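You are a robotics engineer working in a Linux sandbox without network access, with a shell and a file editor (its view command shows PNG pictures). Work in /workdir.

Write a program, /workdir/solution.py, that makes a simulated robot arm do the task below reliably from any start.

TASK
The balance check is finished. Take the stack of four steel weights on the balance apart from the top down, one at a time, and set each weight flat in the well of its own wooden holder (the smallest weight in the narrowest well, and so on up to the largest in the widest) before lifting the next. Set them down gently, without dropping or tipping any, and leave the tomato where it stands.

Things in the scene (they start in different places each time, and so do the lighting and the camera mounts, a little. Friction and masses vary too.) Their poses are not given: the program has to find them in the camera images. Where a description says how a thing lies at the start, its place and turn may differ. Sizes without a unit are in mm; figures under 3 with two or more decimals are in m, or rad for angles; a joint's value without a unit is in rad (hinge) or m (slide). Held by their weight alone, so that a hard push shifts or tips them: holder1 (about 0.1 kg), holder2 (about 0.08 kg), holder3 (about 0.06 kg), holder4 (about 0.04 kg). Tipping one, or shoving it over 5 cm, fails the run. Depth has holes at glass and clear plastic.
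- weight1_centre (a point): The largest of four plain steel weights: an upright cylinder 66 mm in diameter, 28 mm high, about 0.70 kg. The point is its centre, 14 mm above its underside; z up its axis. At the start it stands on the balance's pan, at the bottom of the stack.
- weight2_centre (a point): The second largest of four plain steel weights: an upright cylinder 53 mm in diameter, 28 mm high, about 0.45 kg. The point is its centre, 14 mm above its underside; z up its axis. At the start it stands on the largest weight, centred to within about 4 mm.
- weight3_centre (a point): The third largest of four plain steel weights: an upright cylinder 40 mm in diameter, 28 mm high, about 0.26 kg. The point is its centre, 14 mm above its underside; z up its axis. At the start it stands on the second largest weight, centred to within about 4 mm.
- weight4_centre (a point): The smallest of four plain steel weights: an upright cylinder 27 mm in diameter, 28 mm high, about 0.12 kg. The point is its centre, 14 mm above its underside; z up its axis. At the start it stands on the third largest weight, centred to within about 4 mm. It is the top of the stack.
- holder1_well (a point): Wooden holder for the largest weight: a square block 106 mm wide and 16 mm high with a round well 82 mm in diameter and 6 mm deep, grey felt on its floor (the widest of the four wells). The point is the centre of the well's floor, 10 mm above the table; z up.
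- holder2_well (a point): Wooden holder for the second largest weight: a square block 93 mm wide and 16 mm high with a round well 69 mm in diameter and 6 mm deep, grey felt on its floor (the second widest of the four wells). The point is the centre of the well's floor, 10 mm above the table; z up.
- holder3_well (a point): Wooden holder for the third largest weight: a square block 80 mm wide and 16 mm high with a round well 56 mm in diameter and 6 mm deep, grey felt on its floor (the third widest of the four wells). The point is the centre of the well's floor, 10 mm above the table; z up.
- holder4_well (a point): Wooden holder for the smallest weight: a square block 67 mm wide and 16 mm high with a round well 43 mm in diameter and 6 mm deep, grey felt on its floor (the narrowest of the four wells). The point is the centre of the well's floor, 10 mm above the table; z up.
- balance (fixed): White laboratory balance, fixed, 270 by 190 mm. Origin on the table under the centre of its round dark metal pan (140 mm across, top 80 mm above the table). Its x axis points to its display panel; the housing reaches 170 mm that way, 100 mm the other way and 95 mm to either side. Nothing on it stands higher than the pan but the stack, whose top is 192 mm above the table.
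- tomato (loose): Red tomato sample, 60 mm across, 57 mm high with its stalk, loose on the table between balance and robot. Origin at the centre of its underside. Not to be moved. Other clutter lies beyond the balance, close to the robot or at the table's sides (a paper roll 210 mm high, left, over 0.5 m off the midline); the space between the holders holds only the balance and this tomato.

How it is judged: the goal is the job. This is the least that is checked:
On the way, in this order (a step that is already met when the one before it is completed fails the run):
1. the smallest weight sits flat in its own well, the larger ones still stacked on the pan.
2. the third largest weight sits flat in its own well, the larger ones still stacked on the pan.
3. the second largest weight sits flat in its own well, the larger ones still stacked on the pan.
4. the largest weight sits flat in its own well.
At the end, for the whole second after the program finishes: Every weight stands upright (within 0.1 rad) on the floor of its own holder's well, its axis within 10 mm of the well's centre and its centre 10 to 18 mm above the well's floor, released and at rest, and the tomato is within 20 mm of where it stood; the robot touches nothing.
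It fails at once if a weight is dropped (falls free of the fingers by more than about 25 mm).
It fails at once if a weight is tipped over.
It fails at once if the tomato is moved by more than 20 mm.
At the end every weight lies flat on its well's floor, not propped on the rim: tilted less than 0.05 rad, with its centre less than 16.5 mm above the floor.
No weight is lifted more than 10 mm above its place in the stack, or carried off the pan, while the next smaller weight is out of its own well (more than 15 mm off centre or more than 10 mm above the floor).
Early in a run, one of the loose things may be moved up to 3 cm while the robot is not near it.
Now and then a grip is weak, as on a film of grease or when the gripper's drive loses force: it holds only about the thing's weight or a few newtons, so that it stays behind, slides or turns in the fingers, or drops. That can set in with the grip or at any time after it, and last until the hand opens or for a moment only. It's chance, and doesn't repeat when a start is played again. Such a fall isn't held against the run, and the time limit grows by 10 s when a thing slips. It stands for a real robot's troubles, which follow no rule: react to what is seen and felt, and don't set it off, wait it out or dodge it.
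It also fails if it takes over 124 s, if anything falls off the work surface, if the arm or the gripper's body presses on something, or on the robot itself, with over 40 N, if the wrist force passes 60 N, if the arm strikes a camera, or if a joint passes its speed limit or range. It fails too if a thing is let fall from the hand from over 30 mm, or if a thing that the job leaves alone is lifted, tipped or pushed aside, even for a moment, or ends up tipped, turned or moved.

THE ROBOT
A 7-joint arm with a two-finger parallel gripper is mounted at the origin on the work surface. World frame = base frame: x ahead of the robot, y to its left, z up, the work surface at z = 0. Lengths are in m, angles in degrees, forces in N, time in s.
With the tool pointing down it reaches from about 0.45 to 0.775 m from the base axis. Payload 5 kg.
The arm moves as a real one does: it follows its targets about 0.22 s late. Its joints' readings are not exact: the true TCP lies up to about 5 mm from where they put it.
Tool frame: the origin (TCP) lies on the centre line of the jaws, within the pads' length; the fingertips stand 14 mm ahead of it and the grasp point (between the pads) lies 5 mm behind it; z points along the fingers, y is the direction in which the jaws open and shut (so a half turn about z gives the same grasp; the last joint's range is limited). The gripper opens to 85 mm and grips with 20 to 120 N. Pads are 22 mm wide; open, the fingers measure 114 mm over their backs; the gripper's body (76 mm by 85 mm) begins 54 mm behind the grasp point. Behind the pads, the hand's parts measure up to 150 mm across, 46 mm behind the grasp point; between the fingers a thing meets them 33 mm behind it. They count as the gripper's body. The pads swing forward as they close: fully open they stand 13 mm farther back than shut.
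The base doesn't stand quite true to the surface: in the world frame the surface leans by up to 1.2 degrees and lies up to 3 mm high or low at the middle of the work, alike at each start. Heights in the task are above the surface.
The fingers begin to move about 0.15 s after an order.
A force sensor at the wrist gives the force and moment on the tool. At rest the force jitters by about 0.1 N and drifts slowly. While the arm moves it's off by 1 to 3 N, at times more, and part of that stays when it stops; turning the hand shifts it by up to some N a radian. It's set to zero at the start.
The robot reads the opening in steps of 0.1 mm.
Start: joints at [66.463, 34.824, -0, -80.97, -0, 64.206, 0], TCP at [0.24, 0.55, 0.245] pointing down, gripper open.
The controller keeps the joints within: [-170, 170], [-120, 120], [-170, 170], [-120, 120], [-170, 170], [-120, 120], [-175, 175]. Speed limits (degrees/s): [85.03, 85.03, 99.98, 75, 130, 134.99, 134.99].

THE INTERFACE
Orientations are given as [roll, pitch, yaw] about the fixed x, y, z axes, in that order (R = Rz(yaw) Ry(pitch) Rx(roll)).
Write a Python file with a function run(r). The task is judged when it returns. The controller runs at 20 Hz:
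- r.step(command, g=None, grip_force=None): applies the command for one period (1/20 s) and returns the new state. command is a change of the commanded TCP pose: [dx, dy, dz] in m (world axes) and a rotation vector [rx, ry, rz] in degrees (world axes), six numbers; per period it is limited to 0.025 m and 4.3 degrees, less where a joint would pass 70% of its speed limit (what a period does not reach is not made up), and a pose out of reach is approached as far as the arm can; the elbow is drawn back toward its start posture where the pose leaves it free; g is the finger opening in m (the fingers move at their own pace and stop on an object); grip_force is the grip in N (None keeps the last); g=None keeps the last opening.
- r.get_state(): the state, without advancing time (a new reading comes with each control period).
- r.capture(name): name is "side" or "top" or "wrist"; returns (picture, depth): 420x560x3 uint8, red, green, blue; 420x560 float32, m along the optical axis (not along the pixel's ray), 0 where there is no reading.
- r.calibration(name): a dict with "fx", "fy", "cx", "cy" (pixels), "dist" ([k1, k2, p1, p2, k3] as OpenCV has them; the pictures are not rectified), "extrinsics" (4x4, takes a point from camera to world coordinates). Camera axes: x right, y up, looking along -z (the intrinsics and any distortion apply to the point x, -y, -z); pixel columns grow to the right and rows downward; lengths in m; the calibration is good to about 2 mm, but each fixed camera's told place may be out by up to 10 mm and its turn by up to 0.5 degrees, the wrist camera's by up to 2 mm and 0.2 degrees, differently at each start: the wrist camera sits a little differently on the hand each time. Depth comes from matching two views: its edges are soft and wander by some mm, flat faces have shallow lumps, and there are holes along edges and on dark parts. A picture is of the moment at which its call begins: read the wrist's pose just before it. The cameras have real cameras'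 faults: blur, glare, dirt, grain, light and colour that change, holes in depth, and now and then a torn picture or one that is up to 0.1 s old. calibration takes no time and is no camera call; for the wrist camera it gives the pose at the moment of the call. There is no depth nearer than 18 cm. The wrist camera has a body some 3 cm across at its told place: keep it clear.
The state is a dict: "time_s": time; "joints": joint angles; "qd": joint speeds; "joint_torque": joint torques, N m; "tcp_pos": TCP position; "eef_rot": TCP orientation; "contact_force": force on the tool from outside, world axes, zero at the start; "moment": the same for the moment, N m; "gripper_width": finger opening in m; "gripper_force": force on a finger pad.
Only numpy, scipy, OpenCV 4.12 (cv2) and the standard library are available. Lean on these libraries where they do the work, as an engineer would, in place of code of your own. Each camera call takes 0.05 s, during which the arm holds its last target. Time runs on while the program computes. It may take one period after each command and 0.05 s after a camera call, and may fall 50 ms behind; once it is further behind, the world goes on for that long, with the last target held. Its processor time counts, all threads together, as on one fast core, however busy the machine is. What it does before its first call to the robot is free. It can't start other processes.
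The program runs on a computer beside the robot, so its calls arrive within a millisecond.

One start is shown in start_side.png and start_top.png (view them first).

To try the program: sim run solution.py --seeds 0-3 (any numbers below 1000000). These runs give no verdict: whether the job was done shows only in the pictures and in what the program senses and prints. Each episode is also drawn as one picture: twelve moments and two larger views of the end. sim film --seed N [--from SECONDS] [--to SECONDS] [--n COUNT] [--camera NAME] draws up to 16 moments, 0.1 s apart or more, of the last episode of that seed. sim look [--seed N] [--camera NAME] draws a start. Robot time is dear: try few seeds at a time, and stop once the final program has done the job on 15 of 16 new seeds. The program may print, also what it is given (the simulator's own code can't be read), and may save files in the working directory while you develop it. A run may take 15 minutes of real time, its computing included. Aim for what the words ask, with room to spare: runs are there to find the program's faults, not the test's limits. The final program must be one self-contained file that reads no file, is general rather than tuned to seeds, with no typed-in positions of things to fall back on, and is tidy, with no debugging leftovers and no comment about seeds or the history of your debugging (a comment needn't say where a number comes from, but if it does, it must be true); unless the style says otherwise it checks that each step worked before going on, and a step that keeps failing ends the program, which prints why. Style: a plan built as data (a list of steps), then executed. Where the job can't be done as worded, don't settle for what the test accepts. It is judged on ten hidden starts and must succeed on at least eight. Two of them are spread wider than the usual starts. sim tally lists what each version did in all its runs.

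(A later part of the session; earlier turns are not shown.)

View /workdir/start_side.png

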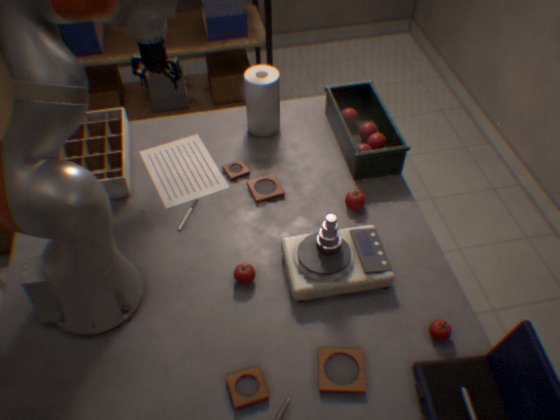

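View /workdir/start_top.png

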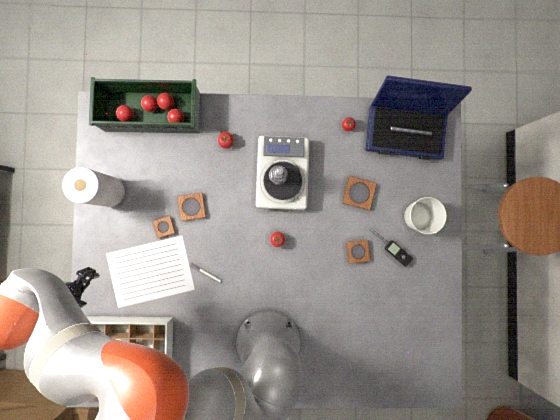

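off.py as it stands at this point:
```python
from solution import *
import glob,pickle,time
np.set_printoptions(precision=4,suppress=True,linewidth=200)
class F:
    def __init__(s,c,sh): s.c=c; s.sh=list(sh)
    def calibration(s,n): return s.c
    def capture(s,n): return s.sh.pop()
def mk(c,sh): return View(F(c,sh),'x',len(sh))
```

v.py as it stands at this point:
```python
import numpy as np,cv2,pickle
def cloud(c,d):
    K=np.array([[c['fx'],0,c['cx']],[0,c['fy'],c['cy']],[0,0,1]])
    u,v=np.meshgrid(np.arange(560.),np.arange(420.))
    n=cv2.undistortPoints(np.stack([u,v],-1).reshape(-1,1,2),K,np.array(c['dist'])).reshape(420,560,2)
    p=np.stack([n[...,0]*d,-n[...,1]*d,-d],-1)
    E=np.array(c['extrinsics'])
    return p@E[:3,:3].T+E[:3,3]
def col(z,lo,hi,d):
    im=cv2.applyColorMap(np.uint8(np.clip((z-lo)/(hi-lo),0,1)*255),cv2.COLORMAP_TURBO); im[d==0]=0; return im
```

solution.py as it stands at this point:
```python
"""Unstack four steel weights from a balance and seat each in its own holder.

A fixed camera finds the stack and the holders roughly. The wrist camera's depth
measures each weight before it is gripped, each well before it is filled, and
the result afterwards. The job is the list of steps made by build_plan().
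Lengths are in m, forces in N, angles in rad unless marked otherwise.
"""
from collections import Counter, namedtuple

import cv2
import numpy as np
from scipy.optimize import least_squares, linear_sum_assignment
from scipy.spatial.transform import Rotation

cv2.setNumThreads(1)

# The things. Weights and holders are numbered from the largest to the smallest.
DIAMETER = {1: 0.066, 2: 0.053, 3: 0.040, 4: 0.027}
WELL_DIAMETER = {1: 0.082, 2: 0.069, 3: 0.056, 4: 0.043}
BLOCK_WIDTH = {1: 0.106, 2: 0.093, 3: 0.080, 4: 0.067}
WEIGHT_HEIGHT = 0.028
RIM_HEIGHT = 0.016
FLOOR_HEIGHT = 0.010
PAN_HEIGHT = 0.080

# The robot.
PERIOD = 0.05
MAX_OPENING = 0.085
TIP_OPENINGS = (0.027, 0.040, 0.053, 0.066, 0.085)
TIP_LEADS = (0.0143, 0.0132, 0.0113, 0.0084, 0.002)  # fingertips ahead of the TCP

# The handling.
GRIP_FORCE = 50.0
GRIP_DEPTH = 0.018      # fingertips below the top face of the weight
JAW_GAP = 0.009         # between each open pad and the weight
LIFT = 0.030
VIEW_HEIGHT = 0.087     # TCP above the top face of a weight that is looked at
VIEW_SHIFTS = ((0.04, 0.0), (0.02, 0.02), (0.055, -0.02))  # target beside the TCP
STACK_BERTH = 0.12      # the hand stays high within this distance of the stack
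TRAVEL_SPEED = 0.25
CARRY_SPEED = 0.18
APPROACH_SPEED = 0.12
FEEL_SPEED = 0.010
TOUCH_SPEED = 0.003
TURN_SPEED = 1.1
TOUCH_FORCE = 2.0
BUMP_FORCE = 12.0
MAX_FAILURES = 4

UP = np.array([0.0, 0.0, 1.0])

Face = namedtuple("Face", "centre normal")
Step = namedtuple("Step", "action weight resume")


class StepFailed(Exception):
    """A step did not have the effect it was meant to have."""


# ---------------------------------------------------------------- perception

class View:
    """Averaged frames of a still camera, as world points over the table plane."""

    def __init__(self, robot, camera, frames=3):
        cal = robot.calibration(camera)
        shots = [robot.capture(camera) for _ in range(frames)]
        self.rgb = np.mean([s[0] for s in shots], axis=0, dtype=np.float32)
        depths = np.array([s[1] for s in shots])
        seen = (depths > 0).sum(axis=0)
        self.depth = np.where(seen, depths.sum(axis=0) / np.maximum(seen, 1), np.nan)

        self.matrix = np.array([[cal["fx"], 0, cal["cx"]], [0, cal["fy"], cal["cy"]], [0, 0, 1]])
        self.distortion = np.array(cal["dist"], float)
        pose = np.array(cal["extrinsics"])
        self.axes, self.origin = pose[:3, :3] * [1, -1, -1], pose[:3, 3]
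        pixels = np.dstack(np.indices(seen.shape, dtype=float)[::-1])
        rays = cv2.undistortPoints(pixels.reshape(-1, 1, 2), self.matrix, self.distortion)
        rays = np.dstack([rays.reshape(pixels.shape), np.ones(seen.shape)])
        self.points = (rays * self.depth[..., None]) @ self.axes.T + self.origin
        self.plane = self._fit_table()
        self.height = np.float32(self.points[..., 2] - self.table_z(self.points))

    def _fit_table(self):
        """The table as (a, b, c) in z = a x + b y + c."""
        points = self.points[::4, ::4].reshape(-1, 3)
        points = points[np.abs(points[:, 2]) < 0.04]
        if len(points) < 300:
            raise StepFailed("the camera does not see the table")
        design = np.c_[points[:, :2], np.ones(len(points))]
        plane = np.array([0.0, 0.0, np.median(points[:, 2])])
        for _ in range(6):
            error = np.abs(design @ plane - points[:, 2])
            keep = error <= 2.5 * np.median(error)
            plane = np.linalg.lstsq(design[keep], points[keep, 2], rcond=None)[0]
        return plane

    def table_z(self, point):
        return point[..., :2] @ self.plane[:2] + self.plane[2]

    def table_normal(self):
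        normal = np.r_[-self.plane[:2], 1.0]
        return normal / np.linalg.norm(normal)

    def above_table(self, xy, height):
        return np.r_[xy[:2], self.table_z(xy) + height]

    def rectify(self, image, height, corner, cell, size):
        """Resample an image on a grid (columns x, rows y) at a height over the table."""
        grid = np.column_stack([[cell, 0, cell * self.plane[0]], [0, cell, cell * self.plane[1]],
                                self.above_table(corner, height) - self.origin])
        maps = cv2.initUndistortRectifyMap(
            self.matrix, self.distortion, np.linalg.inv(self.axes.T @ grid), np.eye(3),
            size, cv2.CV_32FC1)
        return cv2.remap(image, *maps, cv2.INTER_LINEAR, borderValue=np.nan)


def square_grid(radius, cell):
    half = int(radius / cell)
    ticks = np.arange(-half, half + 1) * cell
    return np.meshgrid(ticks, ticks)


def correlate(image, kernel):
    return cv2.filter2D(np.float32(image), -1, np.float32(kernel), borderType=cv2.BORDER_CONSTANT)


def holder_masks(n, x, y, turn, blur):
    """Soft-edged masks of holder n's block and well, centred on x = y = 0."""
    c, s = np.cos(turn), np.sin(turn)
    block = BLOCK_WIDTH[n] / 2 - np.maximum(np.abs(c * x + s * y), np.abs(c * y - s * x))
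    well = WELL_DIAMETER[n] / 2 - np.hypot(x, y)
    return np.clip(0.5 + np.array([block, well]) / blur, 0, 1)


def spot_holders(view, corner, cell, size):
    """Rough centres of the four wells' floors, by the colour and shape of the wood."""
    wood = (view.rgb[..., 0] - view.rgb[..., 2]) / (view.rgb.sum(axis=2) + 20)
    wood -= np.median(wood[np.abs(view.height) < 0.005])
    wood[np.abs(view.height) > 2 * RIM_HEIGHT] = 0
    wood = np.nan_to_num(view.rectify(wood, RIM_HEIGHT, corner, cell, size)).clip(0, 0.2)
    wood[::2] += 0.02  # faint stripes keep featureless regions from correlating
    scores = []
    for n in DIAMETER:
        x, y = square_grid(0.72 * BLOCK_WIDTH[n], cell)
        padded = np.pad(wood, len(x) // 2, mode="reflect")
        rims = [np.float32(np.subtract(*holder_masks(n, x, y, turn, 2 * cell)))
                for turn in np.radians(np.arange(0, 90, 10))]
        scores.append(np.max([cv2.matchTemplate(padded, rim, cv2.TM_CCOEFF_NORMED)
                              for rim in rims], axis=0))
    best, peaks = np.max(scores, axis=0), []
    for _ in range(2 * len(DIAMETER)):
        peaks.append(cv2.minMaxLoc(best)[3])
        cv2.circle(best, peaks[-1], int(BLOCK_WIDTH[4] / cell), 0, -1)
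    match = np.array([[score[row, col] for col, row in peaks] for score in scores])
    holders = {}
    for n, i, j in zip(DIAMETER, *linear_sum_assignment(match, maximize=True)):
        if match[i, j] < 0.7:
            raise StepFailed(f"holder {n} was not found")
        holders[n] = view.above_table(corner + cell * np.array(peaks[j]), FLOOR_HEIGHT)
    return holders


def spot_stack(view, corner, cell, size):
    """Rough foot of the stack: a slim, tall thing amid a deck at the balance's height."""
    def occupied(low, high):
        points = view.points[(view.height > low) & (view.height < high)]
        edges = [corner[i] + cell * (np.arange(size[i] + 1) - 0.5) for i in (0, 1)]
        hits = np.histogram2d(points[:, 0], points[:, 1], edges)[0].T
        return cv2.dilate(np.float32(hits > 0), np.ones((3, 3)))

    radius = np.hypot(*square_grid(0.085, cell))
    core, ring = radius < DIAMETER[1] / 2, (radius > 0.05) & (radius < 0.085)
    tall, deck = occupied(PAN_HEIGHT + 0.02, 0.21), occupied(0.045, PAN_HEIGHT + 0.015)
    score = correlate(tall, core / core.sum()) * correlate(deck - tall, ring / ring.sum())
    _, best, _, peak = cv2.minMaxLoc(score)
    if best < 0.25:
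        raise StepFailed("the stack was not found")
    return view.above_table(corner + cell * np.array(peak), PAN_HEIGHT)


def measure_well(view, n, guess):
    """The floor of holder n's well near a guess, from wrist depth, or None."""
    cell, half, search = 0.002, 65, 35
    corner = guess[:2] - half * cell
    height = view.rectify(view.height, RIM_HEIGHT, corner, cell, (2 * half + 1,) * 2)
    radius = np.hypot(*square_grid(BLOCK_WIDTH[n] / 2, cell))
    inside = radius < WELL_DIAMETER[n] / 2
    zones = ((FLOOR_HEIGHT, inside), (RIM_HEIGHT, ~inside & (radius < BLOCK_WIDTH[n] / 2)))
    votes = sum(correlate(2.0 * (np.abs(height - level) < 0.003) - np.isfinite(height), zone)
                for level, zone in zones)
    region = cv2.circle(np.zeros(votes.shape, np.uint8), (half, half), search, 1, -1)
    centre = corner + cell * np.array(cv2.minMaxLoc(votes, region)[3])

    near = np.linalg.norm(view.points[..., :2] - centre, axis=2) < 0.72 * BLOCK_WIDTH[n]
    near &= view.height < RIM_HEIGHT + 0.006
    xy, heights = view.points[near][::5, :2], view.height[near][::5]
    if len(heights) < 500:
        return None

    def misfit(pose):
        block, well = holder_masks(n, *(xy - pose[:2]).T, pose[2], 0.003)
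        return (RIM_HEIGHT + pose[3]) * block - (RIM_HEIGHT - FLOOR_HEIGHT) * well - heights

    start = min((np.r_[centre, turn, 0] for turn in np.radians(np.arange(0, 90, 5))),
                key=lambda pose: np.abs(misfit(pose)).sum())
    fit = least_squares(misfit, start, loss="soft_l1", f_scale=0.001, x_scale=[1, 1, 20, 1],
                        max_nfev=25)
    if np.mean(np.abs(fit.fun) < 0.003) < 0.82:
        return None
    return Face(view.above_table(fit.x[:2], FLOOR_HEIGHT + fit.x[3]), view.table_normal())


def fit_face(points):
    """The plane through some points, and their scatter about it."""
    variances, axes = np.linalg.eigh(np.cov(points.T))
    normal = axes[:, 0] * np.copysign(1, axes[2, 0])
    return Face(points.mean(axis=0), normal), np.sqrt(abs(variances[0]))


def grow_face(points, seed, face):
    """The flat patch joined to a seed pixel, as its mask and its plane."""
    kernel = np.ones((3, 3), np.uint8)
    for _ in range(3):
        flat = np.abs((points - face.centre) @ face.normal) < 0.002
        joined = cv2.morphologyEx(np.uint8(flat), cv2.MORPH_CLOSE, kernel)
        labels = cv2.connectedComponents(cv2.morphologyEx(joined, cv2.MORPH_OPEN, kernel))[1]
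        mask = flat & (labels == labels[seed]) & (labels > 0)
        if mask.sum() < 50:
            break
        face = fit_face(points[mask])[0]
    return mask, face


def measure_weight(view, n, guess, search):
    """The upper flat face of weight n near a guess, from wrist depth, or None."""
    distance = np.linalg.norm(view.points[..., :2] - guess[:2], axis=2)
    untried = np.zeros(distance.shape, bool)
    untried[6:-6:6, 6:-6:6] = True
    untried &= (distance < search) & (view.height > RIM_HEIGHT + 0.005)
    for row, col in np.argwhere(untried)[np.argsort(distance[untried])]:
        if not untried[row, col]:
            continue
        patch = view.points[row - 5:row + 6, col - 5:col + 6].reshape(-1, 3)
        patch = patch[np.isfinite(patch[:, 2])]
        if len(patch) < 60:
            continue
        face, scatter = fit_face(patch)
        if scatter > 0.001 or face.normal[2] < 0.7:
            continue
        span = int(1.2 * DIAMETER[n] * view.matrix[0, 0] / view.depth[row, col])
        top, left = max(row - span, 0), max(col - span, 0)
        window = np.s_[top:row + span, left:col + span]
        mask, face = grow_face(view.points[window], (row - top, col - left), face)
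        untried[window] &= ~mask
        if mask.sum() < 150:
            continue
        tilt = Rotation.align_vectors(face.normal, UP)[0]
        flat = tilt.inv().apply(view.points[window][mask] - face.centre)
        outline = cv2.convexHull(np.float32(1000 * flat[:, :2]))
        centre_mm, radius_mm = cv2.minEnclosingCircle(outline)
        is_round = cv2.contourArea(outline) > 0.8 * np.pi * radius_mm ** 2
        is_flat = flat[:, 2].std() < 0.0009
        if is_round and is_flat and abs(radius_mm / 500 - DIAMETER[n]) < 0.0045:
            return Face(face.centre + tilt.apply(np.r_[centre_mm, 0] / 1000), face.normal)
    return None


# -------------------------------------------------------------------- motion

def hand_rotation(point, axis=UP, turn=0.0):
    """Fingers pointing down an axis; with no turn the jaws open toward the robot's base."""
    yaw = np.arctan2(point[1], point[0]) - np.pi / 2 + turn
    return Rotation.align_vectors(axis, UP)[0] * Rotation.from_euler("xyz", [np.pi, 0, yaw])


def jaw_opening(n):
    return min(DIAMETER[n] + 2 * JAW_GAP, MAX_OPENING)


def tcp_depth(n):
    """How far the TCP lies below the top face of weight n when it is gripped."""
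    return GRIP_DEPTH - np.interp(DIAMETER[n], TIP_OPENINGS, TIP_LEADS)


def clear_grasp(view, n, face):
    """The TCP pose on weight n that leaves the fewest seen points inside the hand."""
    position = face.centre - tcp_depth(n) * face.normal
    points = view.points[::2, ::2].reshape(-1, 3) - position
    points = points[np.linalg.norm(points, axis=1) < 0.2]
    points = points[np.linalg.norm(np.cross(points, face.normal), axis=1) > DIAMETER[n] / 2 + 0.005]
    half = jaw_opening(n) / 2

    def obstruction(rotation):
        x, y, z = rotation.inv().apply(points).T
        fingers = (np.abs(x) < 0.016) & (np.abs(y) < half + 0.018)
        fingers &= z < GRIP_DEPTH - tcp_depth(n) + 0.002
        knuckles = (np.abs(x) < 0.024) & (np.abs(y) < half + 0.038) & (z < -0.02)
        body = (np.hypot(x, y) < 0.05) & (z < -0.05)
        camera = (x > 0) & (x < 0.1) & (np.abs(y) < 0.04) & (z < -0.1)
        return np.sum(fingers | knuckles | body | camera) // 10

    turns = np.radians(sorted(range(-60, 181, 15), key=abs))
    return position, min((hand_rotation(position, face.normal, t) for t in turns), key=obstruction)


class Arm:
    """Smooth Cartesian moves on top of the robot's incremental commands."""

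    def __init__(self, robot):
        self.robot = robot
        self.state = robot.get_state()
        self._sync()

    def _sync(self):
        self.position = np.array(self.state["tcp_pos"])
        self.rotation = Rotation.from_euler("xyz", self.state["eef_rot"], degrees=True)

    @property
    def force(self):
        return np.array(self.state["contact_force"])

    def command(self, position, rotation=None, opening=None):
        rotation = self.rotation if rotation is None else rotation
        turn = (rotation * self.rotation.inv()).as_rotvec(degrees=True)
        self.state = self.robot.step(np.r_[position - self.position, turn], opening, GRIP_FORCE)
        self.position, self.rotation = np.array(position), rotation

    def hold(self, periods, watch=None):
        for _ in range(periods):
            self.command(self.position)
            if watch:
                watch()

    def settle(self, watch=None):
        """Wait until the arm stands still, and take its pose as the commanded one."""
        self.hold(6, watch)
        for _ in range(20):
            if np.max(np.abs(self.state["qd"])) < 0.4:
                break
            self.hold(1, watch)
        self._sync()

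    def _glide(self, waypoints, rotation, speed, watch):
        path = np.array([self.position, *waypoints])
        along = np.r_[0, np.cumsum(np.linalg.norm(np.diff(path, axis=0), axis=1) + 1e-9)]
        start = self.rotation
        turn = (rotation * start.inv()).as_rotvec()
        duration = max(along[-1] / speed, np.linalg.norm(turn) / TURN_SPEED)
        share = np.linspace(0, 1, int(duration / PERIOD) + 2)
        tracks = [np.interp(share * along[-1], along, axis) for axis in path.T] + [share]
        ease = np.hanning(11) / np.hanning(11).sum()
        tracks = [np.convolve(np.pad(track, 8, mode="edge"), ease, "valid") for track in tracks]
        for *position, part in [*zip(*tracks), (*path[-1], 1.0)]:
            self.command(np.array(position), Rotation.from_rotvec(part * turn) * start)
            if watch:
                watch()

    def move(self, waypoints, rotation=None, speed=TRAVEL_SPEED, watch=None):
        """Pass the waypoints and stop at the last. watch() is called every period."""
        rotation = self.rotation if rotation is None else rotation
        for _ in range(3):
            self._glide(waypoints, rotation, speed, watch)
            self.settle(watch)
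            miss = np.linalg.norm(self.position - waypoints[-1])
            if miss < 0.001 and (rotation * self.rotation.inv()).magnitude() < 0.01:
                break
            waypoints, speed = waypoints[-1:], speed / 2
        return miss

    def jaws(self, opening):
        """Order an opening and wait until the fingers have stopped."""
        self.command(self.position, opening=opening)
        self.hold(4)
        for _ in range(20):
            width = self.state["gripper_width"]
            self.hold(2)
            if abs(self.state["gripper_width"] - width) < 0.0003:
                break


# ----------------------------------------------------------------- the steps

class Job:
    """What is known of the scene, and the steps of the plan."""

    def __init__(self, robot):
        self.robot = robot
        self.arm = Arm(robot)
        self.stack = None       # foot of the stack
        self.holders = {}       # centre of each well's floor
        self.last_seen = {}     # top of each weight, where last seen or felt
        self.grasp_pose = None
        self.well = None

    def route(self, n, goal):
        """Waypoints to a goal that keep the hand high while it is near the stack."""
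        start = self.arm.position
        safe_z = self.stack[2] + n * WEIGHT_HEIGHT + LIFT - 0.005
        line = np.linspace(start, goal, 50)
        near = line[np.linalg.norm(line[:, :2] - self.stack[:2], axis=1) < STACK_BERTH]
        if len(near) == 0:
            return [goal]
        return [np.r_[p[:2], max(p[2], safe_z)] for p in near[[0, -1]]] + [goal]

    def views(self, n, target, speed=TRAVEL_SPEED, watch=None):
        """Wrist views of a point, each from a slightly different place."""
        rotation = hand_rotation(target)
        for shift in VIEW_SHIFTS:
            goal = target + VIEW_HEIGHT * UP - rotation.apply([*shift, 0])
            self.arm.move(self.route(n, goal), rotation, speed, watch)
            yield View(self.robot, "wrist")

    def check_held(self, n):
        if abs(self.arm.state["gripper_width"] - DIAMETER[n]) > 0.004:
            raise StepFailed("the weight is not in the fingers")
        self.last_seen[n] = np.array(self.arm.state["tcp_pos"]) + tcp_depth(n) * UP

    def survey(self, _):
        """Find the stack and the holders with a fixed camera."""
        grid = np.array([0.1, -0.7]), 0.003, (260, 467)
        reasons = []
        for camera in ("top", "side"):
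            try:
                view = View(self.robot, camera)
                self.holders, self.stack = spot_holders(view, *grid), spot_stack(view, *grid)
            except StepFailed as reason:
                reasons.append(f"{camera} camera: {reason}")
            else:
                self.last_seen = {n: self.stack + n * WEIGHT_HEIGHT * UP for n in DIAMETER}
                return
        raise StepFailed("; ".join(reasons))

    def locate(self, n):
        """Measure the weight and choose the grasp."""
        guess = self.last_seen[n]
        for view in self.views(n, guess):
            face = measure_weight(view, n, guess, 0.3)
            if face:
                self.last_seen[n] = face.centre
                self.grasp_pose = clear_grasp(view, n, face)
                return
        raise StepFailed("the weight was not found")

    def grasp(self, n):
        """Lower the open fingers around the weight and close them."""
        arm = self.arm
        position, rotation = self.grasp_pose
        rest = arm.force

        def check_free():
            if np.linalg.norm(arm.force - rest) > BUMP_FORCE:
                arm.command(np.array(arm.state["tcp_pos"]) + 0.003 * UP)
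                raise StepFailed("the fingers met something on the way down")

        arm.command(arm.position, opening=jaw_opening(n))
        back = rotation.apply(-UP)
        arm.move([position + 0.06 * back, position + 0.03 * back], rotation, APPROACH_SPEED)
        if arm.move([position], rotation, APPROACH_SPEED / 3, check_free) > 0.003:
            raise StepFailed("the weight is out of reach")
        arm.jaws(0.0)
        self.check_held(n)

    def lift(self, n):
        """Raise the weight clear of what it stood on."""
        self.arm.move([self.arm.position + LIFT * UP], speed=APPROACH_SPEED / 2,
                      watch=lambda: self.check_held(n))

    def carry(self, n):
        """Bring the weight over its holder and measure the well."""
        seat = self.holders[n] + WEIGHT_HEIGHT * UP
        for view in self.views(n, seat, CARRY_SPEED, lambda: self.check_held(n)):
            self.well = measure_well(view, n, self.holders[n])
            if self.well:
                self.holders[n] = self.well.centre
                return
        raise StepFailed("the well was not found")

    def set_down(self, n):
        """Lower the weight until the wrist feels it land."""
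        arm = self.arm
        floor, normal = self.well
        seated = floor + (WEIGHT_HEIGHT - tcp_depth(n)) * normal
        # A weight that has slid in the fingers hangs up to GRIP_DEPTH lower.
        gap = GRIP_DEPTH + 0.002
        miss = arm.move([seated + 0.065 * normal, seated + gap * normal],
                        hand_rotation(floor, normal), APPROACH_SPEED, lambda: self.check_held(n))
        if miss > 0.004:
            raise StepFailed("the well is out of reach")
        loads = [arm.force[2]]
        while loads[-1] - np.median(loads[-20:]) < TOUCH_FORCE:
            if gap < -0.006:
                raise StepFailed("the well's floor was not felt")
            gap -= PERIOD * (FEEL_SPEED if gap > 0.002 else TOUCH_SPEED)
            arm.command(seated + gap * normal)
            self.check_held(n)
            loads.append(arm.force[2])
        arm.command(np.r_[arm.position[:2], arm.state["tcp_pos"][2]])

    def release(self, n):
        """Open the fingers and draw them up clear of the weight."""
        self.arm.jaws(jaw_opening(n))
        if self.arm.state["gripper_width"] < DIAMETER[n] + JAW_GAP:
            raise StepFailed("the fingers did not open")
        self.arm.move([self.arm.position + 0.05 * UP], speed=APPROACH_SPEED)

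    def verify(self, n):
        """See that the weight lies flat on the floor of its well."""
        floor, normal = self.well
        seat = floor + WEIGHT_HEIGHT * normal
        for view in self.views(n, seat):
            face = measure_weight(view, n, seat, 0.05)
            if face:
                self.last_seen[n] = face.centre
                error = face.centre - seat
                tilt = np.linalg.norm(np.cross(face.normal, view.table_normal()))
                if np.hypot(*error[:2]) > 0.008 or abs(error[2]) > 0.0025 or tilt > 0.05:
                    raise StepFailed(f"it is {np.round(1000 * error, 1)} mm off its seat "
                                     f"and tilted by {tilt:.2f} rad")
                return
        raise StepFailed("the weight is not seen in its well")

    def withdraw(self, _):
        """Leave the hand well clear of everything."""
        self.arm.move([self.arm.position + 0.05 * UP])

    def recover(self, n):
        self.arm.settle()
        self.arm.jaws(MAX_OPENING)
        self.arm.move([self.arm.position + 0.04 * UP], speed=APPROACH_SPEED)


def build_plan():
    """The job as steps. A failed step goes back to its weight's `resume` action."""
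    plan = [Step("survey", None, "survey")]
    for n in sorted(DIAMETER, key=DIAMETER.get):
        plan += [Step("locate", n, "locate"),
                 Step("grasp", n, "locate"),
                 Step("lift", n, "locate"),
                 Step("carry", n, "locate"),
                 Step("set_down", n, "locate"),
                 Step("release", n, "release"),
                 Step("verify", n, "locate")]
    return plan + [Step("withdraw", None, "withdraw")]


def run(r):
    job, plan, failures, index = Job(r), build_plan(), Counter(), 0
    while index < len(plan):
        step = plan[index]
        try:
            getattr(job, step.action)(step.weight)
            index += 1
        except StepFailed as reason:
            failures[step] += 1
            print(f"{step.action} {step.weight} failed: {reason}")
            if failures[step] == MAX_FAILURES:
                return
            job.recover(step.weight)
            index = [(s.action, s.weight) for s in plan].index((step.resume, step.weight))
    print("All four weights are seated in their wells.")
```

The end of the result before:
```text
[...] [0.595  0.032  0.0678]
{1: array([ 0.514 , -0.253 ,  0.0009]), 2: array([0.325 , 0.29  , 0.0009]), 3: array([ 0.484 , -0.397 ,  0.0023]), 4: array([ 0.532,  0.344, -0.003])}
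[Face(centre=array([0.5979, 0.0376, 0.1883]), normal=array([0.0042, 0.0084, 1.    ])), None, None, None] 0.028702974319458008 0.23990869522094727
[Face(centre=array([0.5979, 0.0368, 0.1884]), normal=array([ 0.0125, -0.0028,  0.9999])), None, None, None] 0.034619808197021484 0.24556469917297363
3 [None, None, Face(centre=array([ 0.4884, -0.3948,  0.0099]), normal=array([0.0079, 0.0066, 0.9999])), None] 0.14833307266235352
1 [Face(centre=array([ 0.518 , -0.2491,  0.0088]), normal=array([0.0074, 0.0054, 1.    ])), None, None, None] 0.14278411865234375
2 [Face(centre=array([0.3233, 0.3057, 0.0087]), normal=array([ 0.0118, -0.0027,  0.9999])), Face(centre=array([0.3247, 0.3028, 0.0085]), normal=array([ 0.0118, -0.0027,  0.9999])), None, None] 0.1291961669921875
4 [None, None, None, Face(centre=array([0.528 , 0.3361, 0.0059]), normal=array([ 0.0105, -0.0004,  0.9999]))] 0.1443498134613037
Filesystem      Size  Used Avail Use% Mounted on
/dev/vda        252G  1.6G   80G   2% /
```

```bash
cd /workdir; sed -i 's/< 0.003) < 0.82/< 0.003) < 0.87/' solution.py; cat solution.py tail.py > dev.py; time sim run dev.py --seeds 0-3
```

```text
seed 0: ran (87.75 s, 0.1 s of it while the program computed)
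  peaks (forces smoothed over 0.04 s; joint_speed as a share of its limit): {'wrist_N': 14.79, 'joint_speed': 0.44}
  printed:
    w4 [ 0.6251 -0.0098  0.1883] w=25.2 gf=49 dF=[-0.5 -0.1  5.5] touch=-0.1 pk=6.6 err [ 0.  -0.1 -0.3] t 24.2
    w3 [ 0.6226 -0.0105  0.1605] w=38.2 gf=50 dF=[-0.6 -0.1  7.8] touch=0.2 pk=6.7 err [ 0.1  0.2 -0.1] t 44.8
    w2 [ 0.6252 -0.0085  0.1326] w=51.4 gf=51 dF=[-0.8  0.2  9.7] touch=0.3 pk=13.6 err [ 0.2 -0.1  0. ] t 64.0
    w1 [ 0.6272 -0.0098  0.1046] w=64.4 gf=53 dF=[-2.   0.  12.8] touch=0.5 pk=10.5 err [ 0.   0.1 -0.1] t 85.2
    All four weights are seated in their wells.
    /workdir/d/r1688000.pk
seed 1: ran (87.33 s, 0.17 s of it while the program computed)
  peaks (forces smoothed over 0.04 s; joint_speed as a share of its limit): {'wrist_N': 15.97, 'joint_speed': 0.38}
  printed:
    w4 [0.5979 0.0369 0.1883] w=25.2 gf=49 dF=[-0.7 -0.3  5.8] touch=0.0 pk=7.2 err [ 1.7  1.1 -0.2] t 23.4
    w3 [0.5989 0.0371 0.1605] w=38.4 gf=50 dF=[-0.6  0.2  7.4] touch=0.3 pk=7.8 err [ 1.2 -1.4 -0.1] t 44.5
    w2 [0.5987 0.0379 0.1326] w=51.4 gf=51 dF=[-1.1  0.1  9.6] touch=0.3 pk=16.4 err [ 1.6  1.1 -0.2] t 64.4
    w1 [0.5992 0.0405 0.1045] w=64.4 gf=53 dF=[-1.9  0.  13.9] touch=0.5 pk=5.6 err [ 1.8 -1.2 -0.1] t 84.8
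    All four weights are seated in their wells.
    /workdir/d/r1687770.pk
seed 2: ran (89.55 s, 0.1 s of it while the program computed)
  peaks (forces smoothed over 0.04 s; joint_speed as a share of its limit): {'wrist_N': 15.52, 'joint_speed': 0.34}
  printed:
    w4 [ 0.5995 -0.012   0.1888] w=25.2 gf=49 dF=[-0.7 -0.2  5.3] touch=-0.1 pk=6.5 err [ 0.3  0.  -0.3] t 24.0
    w3 [ 0.5986 -0.0111  0.161 ] w=38.2 gf=50 dF=[-0.5  0.5  8. ] touch=0.1 pk=9.6 err [ 0.  -0.1 -0.3] t 45.6
    w2 [ 0.5965 -0.0122  0.133 ] w=51.4 gf=51 dF=[-1.4  0.2 10.2] touch=0.3 pk=3.3 err [-0.2  0.2 -0.3] t 66.7
    w1 [ 0.5945 -0.0118  0.1051] w=64.4 gf=53 dF=[-2.   0.5 14.2] touch=0.5 pk=4.1 err [-0.3  0.  -0.2] t 87.0
    All four weights are seated in their wells.
    /workdir/d/r1688002.pk
seed 3: stopped at 92.46 s: the program stopped with an error, or used up its computing time (92.46 s, 0.11 s of it while the program computed)
  peaks (forces smoothed over 0.04 s; joint_speed as a share of its limit): {'wrist_N': 29.29, 'joint_speed': 0.42}
  printed:
    Traceback (most recent call last):
      File "/workdir/dev.py", line 599, in run
        f=f'/workdir/d/r{int(time.time()*100)%10000000}.pk'; pickle.dump((R.log,R.views),open(f,'wb')); print(f)
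                                                             ~~~~~~~~~~~^^^^^^^^^^^^^^^^^^^^^^^^^^^^^^
    OSError: [Errno 27] File too large
    w4 [ 0.5625 -0.0335  0.19  ] w=25.0 gf=49 dF=[-0.6  0.   6. ] touch=3.2 pk=29.7 err [ 0.3  0.6 -0.3] t 23.4
    w3 [ 0.5607 -0.0314  0.1622] w=38.2 gf=49 dF=[-1.  -0.3  8.7] touch=0.1 pk=7.3 err [ 0.7  0.2 -0.3] t 44.7
    w2 [ 0.5605 -0.0311  0.1343] w=51.3 gf=53 dF=[1.2 0.3 1.7] FAIL at 52.71 [ 0.5605 -0.0311  0.1558]
    lift 2 failed: the weight is not in the fingers
    w2 [ 0.5676 -0.0315  0.1342] w=51.3 gf=51 dF=[-1.6  0.1 11.2] touch=0.2 pk=1.6 err [ 0.6 -0.8 -0.2] t 71.5
    w1 [ 0.5631 -0.031   0.1063] w=64.4 gf=52 dF=[-3.4  0.5 15.5] touch=0.6 pk=1.8 err [ 0.3 -0.6 -0.2] t 91.3
    All four weights are seated in their wells.
seed 0 drawn, picture: /workdir/pics/film_7_0.png
seed 1 drawn, picture: /workdir/pics/film_7_1.png
seed 2 drawn, picture: /workdir/pics/film_7_2.png
seed 3 drawn, picture: /workdir/pics/film_7_3.png
4 run

real	1m45.222s
user	0m0.033s
sys	0m0.004s
```

View /workdir/pics/film_7_3.png

```bash
cd /workdir; ls -la d; python3 -c "
from off import *
from v import col
import itertools
log,views=pickle.load(open('d/r1688000.pk','rb'))
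for k,g in itertools.groupby(log,lambda x:x[0]):
  g=[s for _,s in g]; print(k,len(g)*.05)
  if k in (('grasp',1),('lift',1),('release',1)):
    for s in g[-26:] if k[0]=='grasp' else g[:24]: print('   ',s['tcp_pos'][2].round(4),round(s['gripper_width'],4),round(s['gripper_force'],1),s['contact_force'],s['moment'])
ims=[]
for t,n,c,sh in views:
  if t[0]=='carry': v=mk(c,sh); ims.append(np.vstack([sh[0][0][...,::-1],col(np.nan_to_num(v.height),-.005,.025,np.nan_to_num(v.depth))]))
cv2.imwrite('m.png',np.hstack(ims))
"
```

View /workdir/m.png

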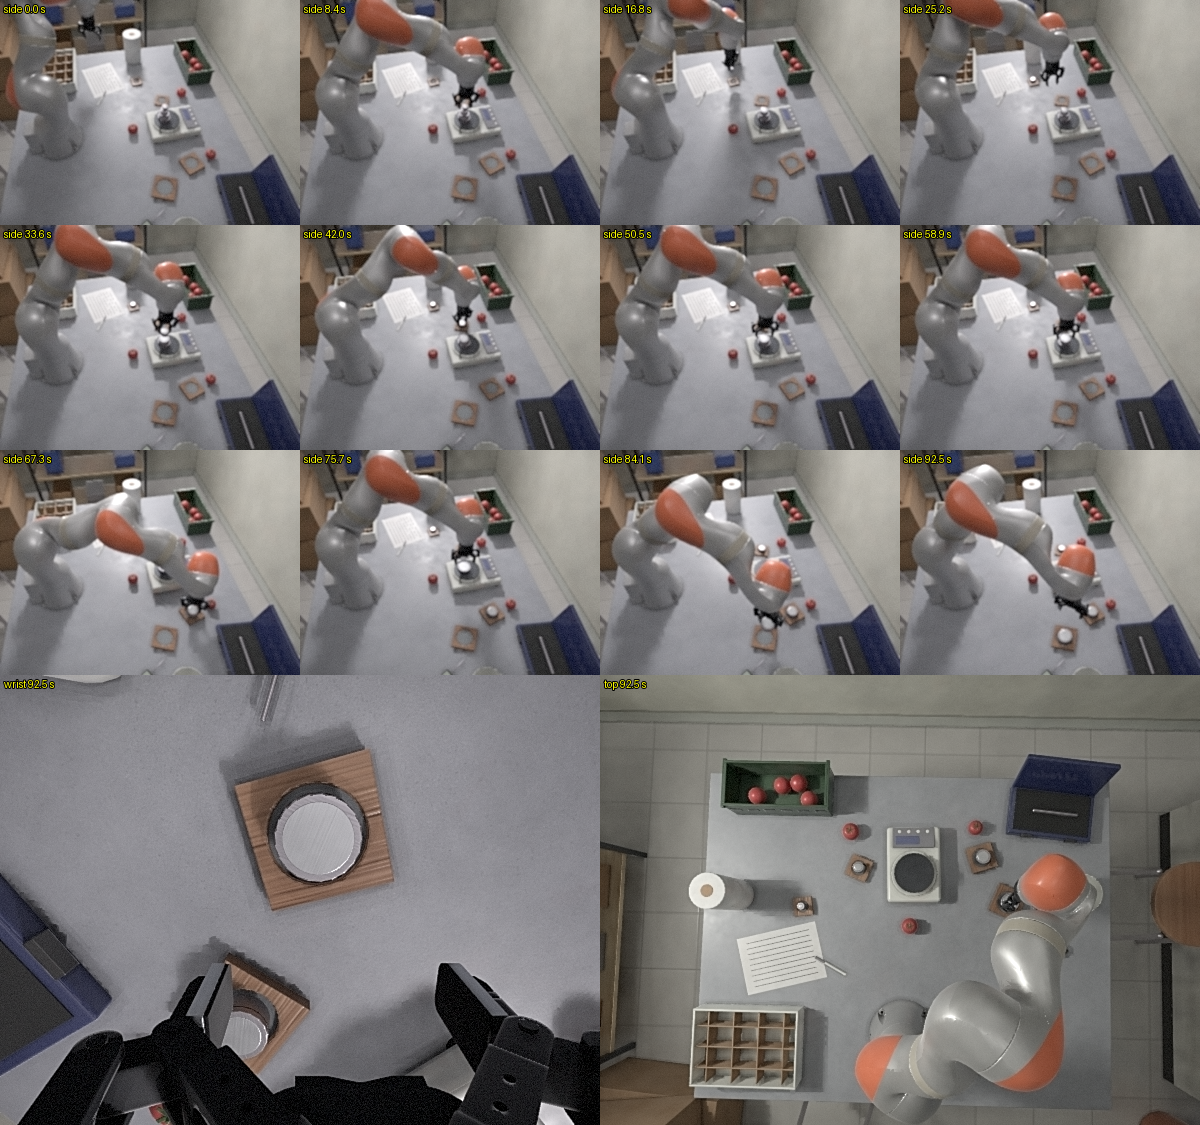

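```text
total 306204
drwxr-xr-x 2 agent agent     4096 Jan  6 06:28 .
drwxr-xr-x 4 agent agent     4096 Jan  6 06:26 ..
-rw-r--r-- 1 agent agent  4940575 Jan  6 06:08 p0_56985.pk
-rw-r--r-- 1 agent agent 23059462 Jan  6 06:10 p1_58199.pk
-rw-r--r-- 1 agent agent 23059462 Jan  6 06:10 p1_58207.pk
-rw-r--r-- 1 agent agent 65110716 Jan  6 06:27 r1687770.pk
-rw-r--r-- 1 agent agent 65116024 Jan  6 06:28 r1688000.pk
-rw-r--r-- 1 agent agent 65135191 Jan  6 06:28 r1688002.pk
-rw-r--r-- 1 agent agent 67108864 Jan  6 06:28 r1688831.pk
('locate', 4) 4.3500000000000005
('grasp', 4) 5.4
('lift', 4) 1.6500000000000001
('carry', 4) 4.4
('set_down', 4) 5.25
('release', 4) 1.6
('verify', 4) 1.0
('locate', 3) 3.5500000000000003
('grasp', 3) 4.6000000000000005
('lift', 3) 1.25
('carry', 3) 3.0
('set_down', 3) 5.050000000000001
('release', 3) 1.6500000000000001
('verify', 3) 1.0
('locate', 2) 2.75
('grasp', 2) 4.3
('lift', 2) 1.25
('carry', 2) 3.35
('set_down', 2) 4.1000000000000005
('release', 2) 1.7000000000000002
('verify', 2) 1.3
('locate', 1) 3.0500000000000003
('grasp', 1) 4.45
    0.114 0.084 0.0 [-0.1481 -1.6679  0.3717] [-0.0695 -0.0163 -0.0124]
    0.1121 0.084 0.0 [ 0.4059 -1.9959  0.262 ] [-0.0709 -0.0113 -0.016 ]
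    0.1103 0.084 0.0 [ 0.3674 -2.3149  0.4278] [-0.0783 -0.0098 -0.0202]
    0.1085 0.084 0.0 [-0.1767 -2.2167  0.0613] [-0.0794 -0.0136 -0.0181]
    0.1066 0.084 0.0 [-0.2749 -2.0451  0.2616] [-0.0819 -0.0109 -0.0231]
    0.1047 0.084 0.0 [-0.1771 -2.1155 -0.0096] [-0.0736 -0.0088 -0.0187]
    0.1029 0.084 0.0 [-0.4585 -2.3198  0.1434] [-0.0817  0.0015 -0.0159]
    0.1012 0.084 0.0 [-0.1138 -2.5144 -0.4308] [-0.0887 -0.0008 -0.018 ]
    0.0997 0.084 0.0 [ 0.238  -2.2448 -0.3222] [-0.0799 -0.0027 -0.0228]
    0.0984 0.084 0.0 [-0.0498 -2.5766 -0.427 ] [-0.0871 -0.0054 -0.0246]
    0.0973 0.084 0.0 [-0.4161 -2.3091 -0.3831] [-0.073  -0.0043 -0.0214]
    0.0966 0.084 0.0 [ 0.0701 -2.3265 -0.4094] [-0.0838 -0.0105 -0.0187]
    0.096 0.084 0.0 [ 0.0266 -2.1351 -0.0755] [-0.0754 -0.0121 -0.0194]
    0.0957 0.084 0.0 [ 0.1957 -2.0553 -0.0924] [-0.0752 -0.0155 -0.02  ]
    0.0954 0.084 0.0 [-0.0371 -2.2208 -0.273 ] [-0.0719 -0.0105 -0.0188]
    0.0953 0.084 0.0 [-0.0467 -2.1137  0.0054] [-0.0749 -0.0042 -0.0211]
    0.0952 0.084 0.0 [ 0.0718 -2.2429 -0.0725] [-0.0823 -0.0062 -0.0173]
    0.0951 0.084 0.0 [-0.0652 -2.1864  0.1762] [-0.0786 -0.0078 -0.0206]
    0.0951 0.084 0.0 [ 0.0174 -2.1019 -0.0655] [-0.0775 -0.0103 -0.0209]
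    0.0951 0.084 0.0 [ 0.0236 -2.0667  0.1785] [-0.0821 -0.0124 -0.0232]
    0.0951 0.0784 0.0 [-0.017  -2.1689  0.2413] [-0.0832 -0.0117 -0.0218]
    0.0951 0.0718 0.0 [-0.0455 -2.1369 -0.1461] [-0.0787 -0.0105 -0.0223]
    0.0951 0.0649 38.3 [-7.2806 -1.8098 49.8061] [-0.1591  1.3891 -0.0415]
    0.0955 0.0644 52.8 [-1.7572 -2.2145 12.4009] [-0.0856  0.6034 -0.0319]
    0.0955 0.0644 52.8 [-1.7911 -2.305  12.8614] [-0.0859  0.6319 -0.0225]
    0.0955 0.0644 52.8 [-1.8304 -2.1686 12.7402] [-0.087   0.6325 -0.0274]
('lift', 1) 1.25
    0.0955 0.0644 52.8 [-2.0259 -2.193  12.7315] [-0.0852  0.634  -0.0277]
    0.0955 0.0644 52.8 [-1.7742 -2.1234 12.5939] [-0.089   0.6303 -0.0263]
    0.0955 0.0644 52.8 [-1.5449 -2.2667 11.4196] [-0.0856  0.5798 -0.0277]
    0.0955 0.0644 52.9 [-0.7987 -2.4627  7.7285] [-0.0835  0.3927 -0.0221]
    0.0956 0.0644 54.9 [ 1.3876 -2.3938 -0.5063] [-0.088  -0.1599 -0.0185]
    0.0959 0.0643 56.4 [-0.4472 -2.5155 -6.4936] [-0.0809  0.0114 -0.0211]
    0.0965 0.0643 56.4 [-0.0229 -2.4192 -6.4836] [-0.0722 -0.0064 -0.02  ]
    0.0977 0.0643 56.4 [ 0.0118 -2.1382 -6.6249] [-0.0632 -0.0114 -0.0179]
    0.0993 0.0643 56.4 [-0.0129 -1.9239 -6.7867] [-0.0642 -0.0124 -0.0192]
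    0.1012 0.0643 56.4 [-0.232  -1.915  -6.2299] [-0.066  -0.0075 -0.0153]
    0.1034 0.0643 56.4 [-0.3874 -1.9591 -6.5506] [-0.0669  0.0013 -0.0169]
    0.1058 0.0643 56.4 [ 0.0442 -2.8841 -6.5652] [-0.0706 -0.0074 -0.0178]
    0.1083 0.0643 56.4 [ 0.2811 -2.888  -6.8681] [-0.0659 -0.0164 -0.0247]
    0.1109 0.0643 56.4 [ 0.0925 -2.2376 -5.993 ] [-0.0653 -0.0169 -0.0201]
    0.1134 0.0643 56.4 [ 0.0745 -2.325  -5.9693] [-0.0676 -0.0154 -0.0192]
    0.1159 0.0643 56.4 [ 0.1434 -2.0329 -5.6584] [-0.0776 -0.0091 -0.0248]
    0.1181 0.0643 56.4 [-0.1699 -2.5004 -5.6514] [-0.0831 -0.0099 -0.0186]
    0.12 0.0643 56.4 [-0.4661 -1.9138 -5.2918] [-0.072  -0.013  -0.0222]
    0.1215 0.0643 56.4 [-0.6013 -2.208  -5.4483] [-0.074  -0.0046 -0.0285]
    0.1226 0.0643 56.4 [-0.0834 -2.4078 -5.9088] [-0.0732 -0.003  -0.0191]
    0.1234 0.0643 56.4 [-0.2526 -2.6266 -5.7794] [-0.0726 -0.0091 -0.0252]
    0.1239 0.0643 56.4 [-0.203  -2.0512 -5.7739] [-0.0681 -0.007  -0.0271]
    0.1242 0.0643 56.4 [-0.2912 -1.9326 -6.018 ] [-0.0676 -0.005  -0.0228]
    0.1244 0.0643 56.4 [-0.4143 -2.0448 -6.0729] [-0.0623 -0.0102 -0.017 ]
('carry', 1) 4.2
('set_down', 1) 5.050000000000001
('release', 1) 1.7000000000000002
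    0.0269 0.0643 58.1 [-1.6245 -3.7573 10.4715] [-0.6576  0.6633 -0.0206]
    0.0269 0.0643 57.8 [-0.9834 -3.4854  6.0871] [-0.5438  0.5301 -0.0224]
    0.0269 0.0643 57.5 [-0.4494 -2.8977  2.7616] [-0.4077  0.3757 -0.0049]
    0.0269 0.0701 0.0 [ 0.3341 -2.0244  0.109 ] [-0.078  -0.0221 -0.0179]
    0.027 0.0768 0.0 [ 0.5408 -2.0156  0.3695] [-0.0618 -0.0313 -0.0193]
    0.027 0.083 0.0 [ 0.5444 -1.9366  0.5645] [-0.0625 -0.0348 -0.0164]
    0.027 0.084 0.0 [ 0.5529 -1.7991  0.1783] [-0.0645 -0.0339 -0.0212]
    0.0271 0.084 0.0 [ 0.5938 -1.9657  0.4031] [-0.0691 -0.0328 -0.0231]
    0.0271 0.084 0.0 [ 0.6319 -1.8078  0.3547] [-0.063  -0.0438 -0.0196]
    0.0271 0.084 0.0 [ 0.5436 -1.8362  0.3825] [-0.066  -0.0358 -0.0199]
    0.0271 0.084 0.0 [ 0.6224 -1.8836  0.2347] [-0.0628 -0.0398 -0.0198]
    0.0271 0.084 0.0 [ 0.6185 -1.8454  0.2151] [-0.063  -0.0305 -0.0212]
    0.0273 0.084 0.0 [ 0.6973 -1.8549  0.2362] [-0.0627 -0.0348 -0.0185]
    0.0278 0.084 0.0 [ 0.7452 -1.739  -0.1259] [-0.0566 -0.0336 -0.0176]
    0.0288 0.084 0.0 [ 0.8713 -1.9795 -0.2065] [-0.0621 -0.0336 -0.0185]
    0.0305 0.084 0.0 [ 0.9105 -1.9268 -0.5547] [-0.0626 -0.0376 -0.0166]
    0.033 0.084 0.0 [ 1.2796 -1.8339 -0.7893] [-0.0547 -0.0396 -0.0186]
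    0.0362 0.084 0.0 [ 1.3448 -1.9885 -1.0323] [-0.0685 -0.0423 -0.02  ]
    0.0402 0.084 0.0 [ 0.5602 -1.7546 -0.9335] [-0.0541 -0.0233 -0.0137]
    0.0447 0.084 0.0 [ 0.4407 -1.7901 -0.2997] [-0.0587 -0.027  -0.0178]
    0.0495 0.084 0.0 [ 0.5003 -1.5055  0.3259] [-0.054  -0.0323 -0.0141]
    0.0544 0.084 0.0 [ 0.5727 -1.6345  0.388 ] [-0.0617 -0.0469 -0.016 ]
    0.0592 0.084 0.0 [ 0.7946 -1.2327  0.467 ] [-0.0513 -0.0358 -0.015 ]
    0.0636 0.084 0.0 [ 0.3865 -2.0329 -0.0141] [-0.0658 -0.0275 -0.0205]
('verify', 1) 2.2
```

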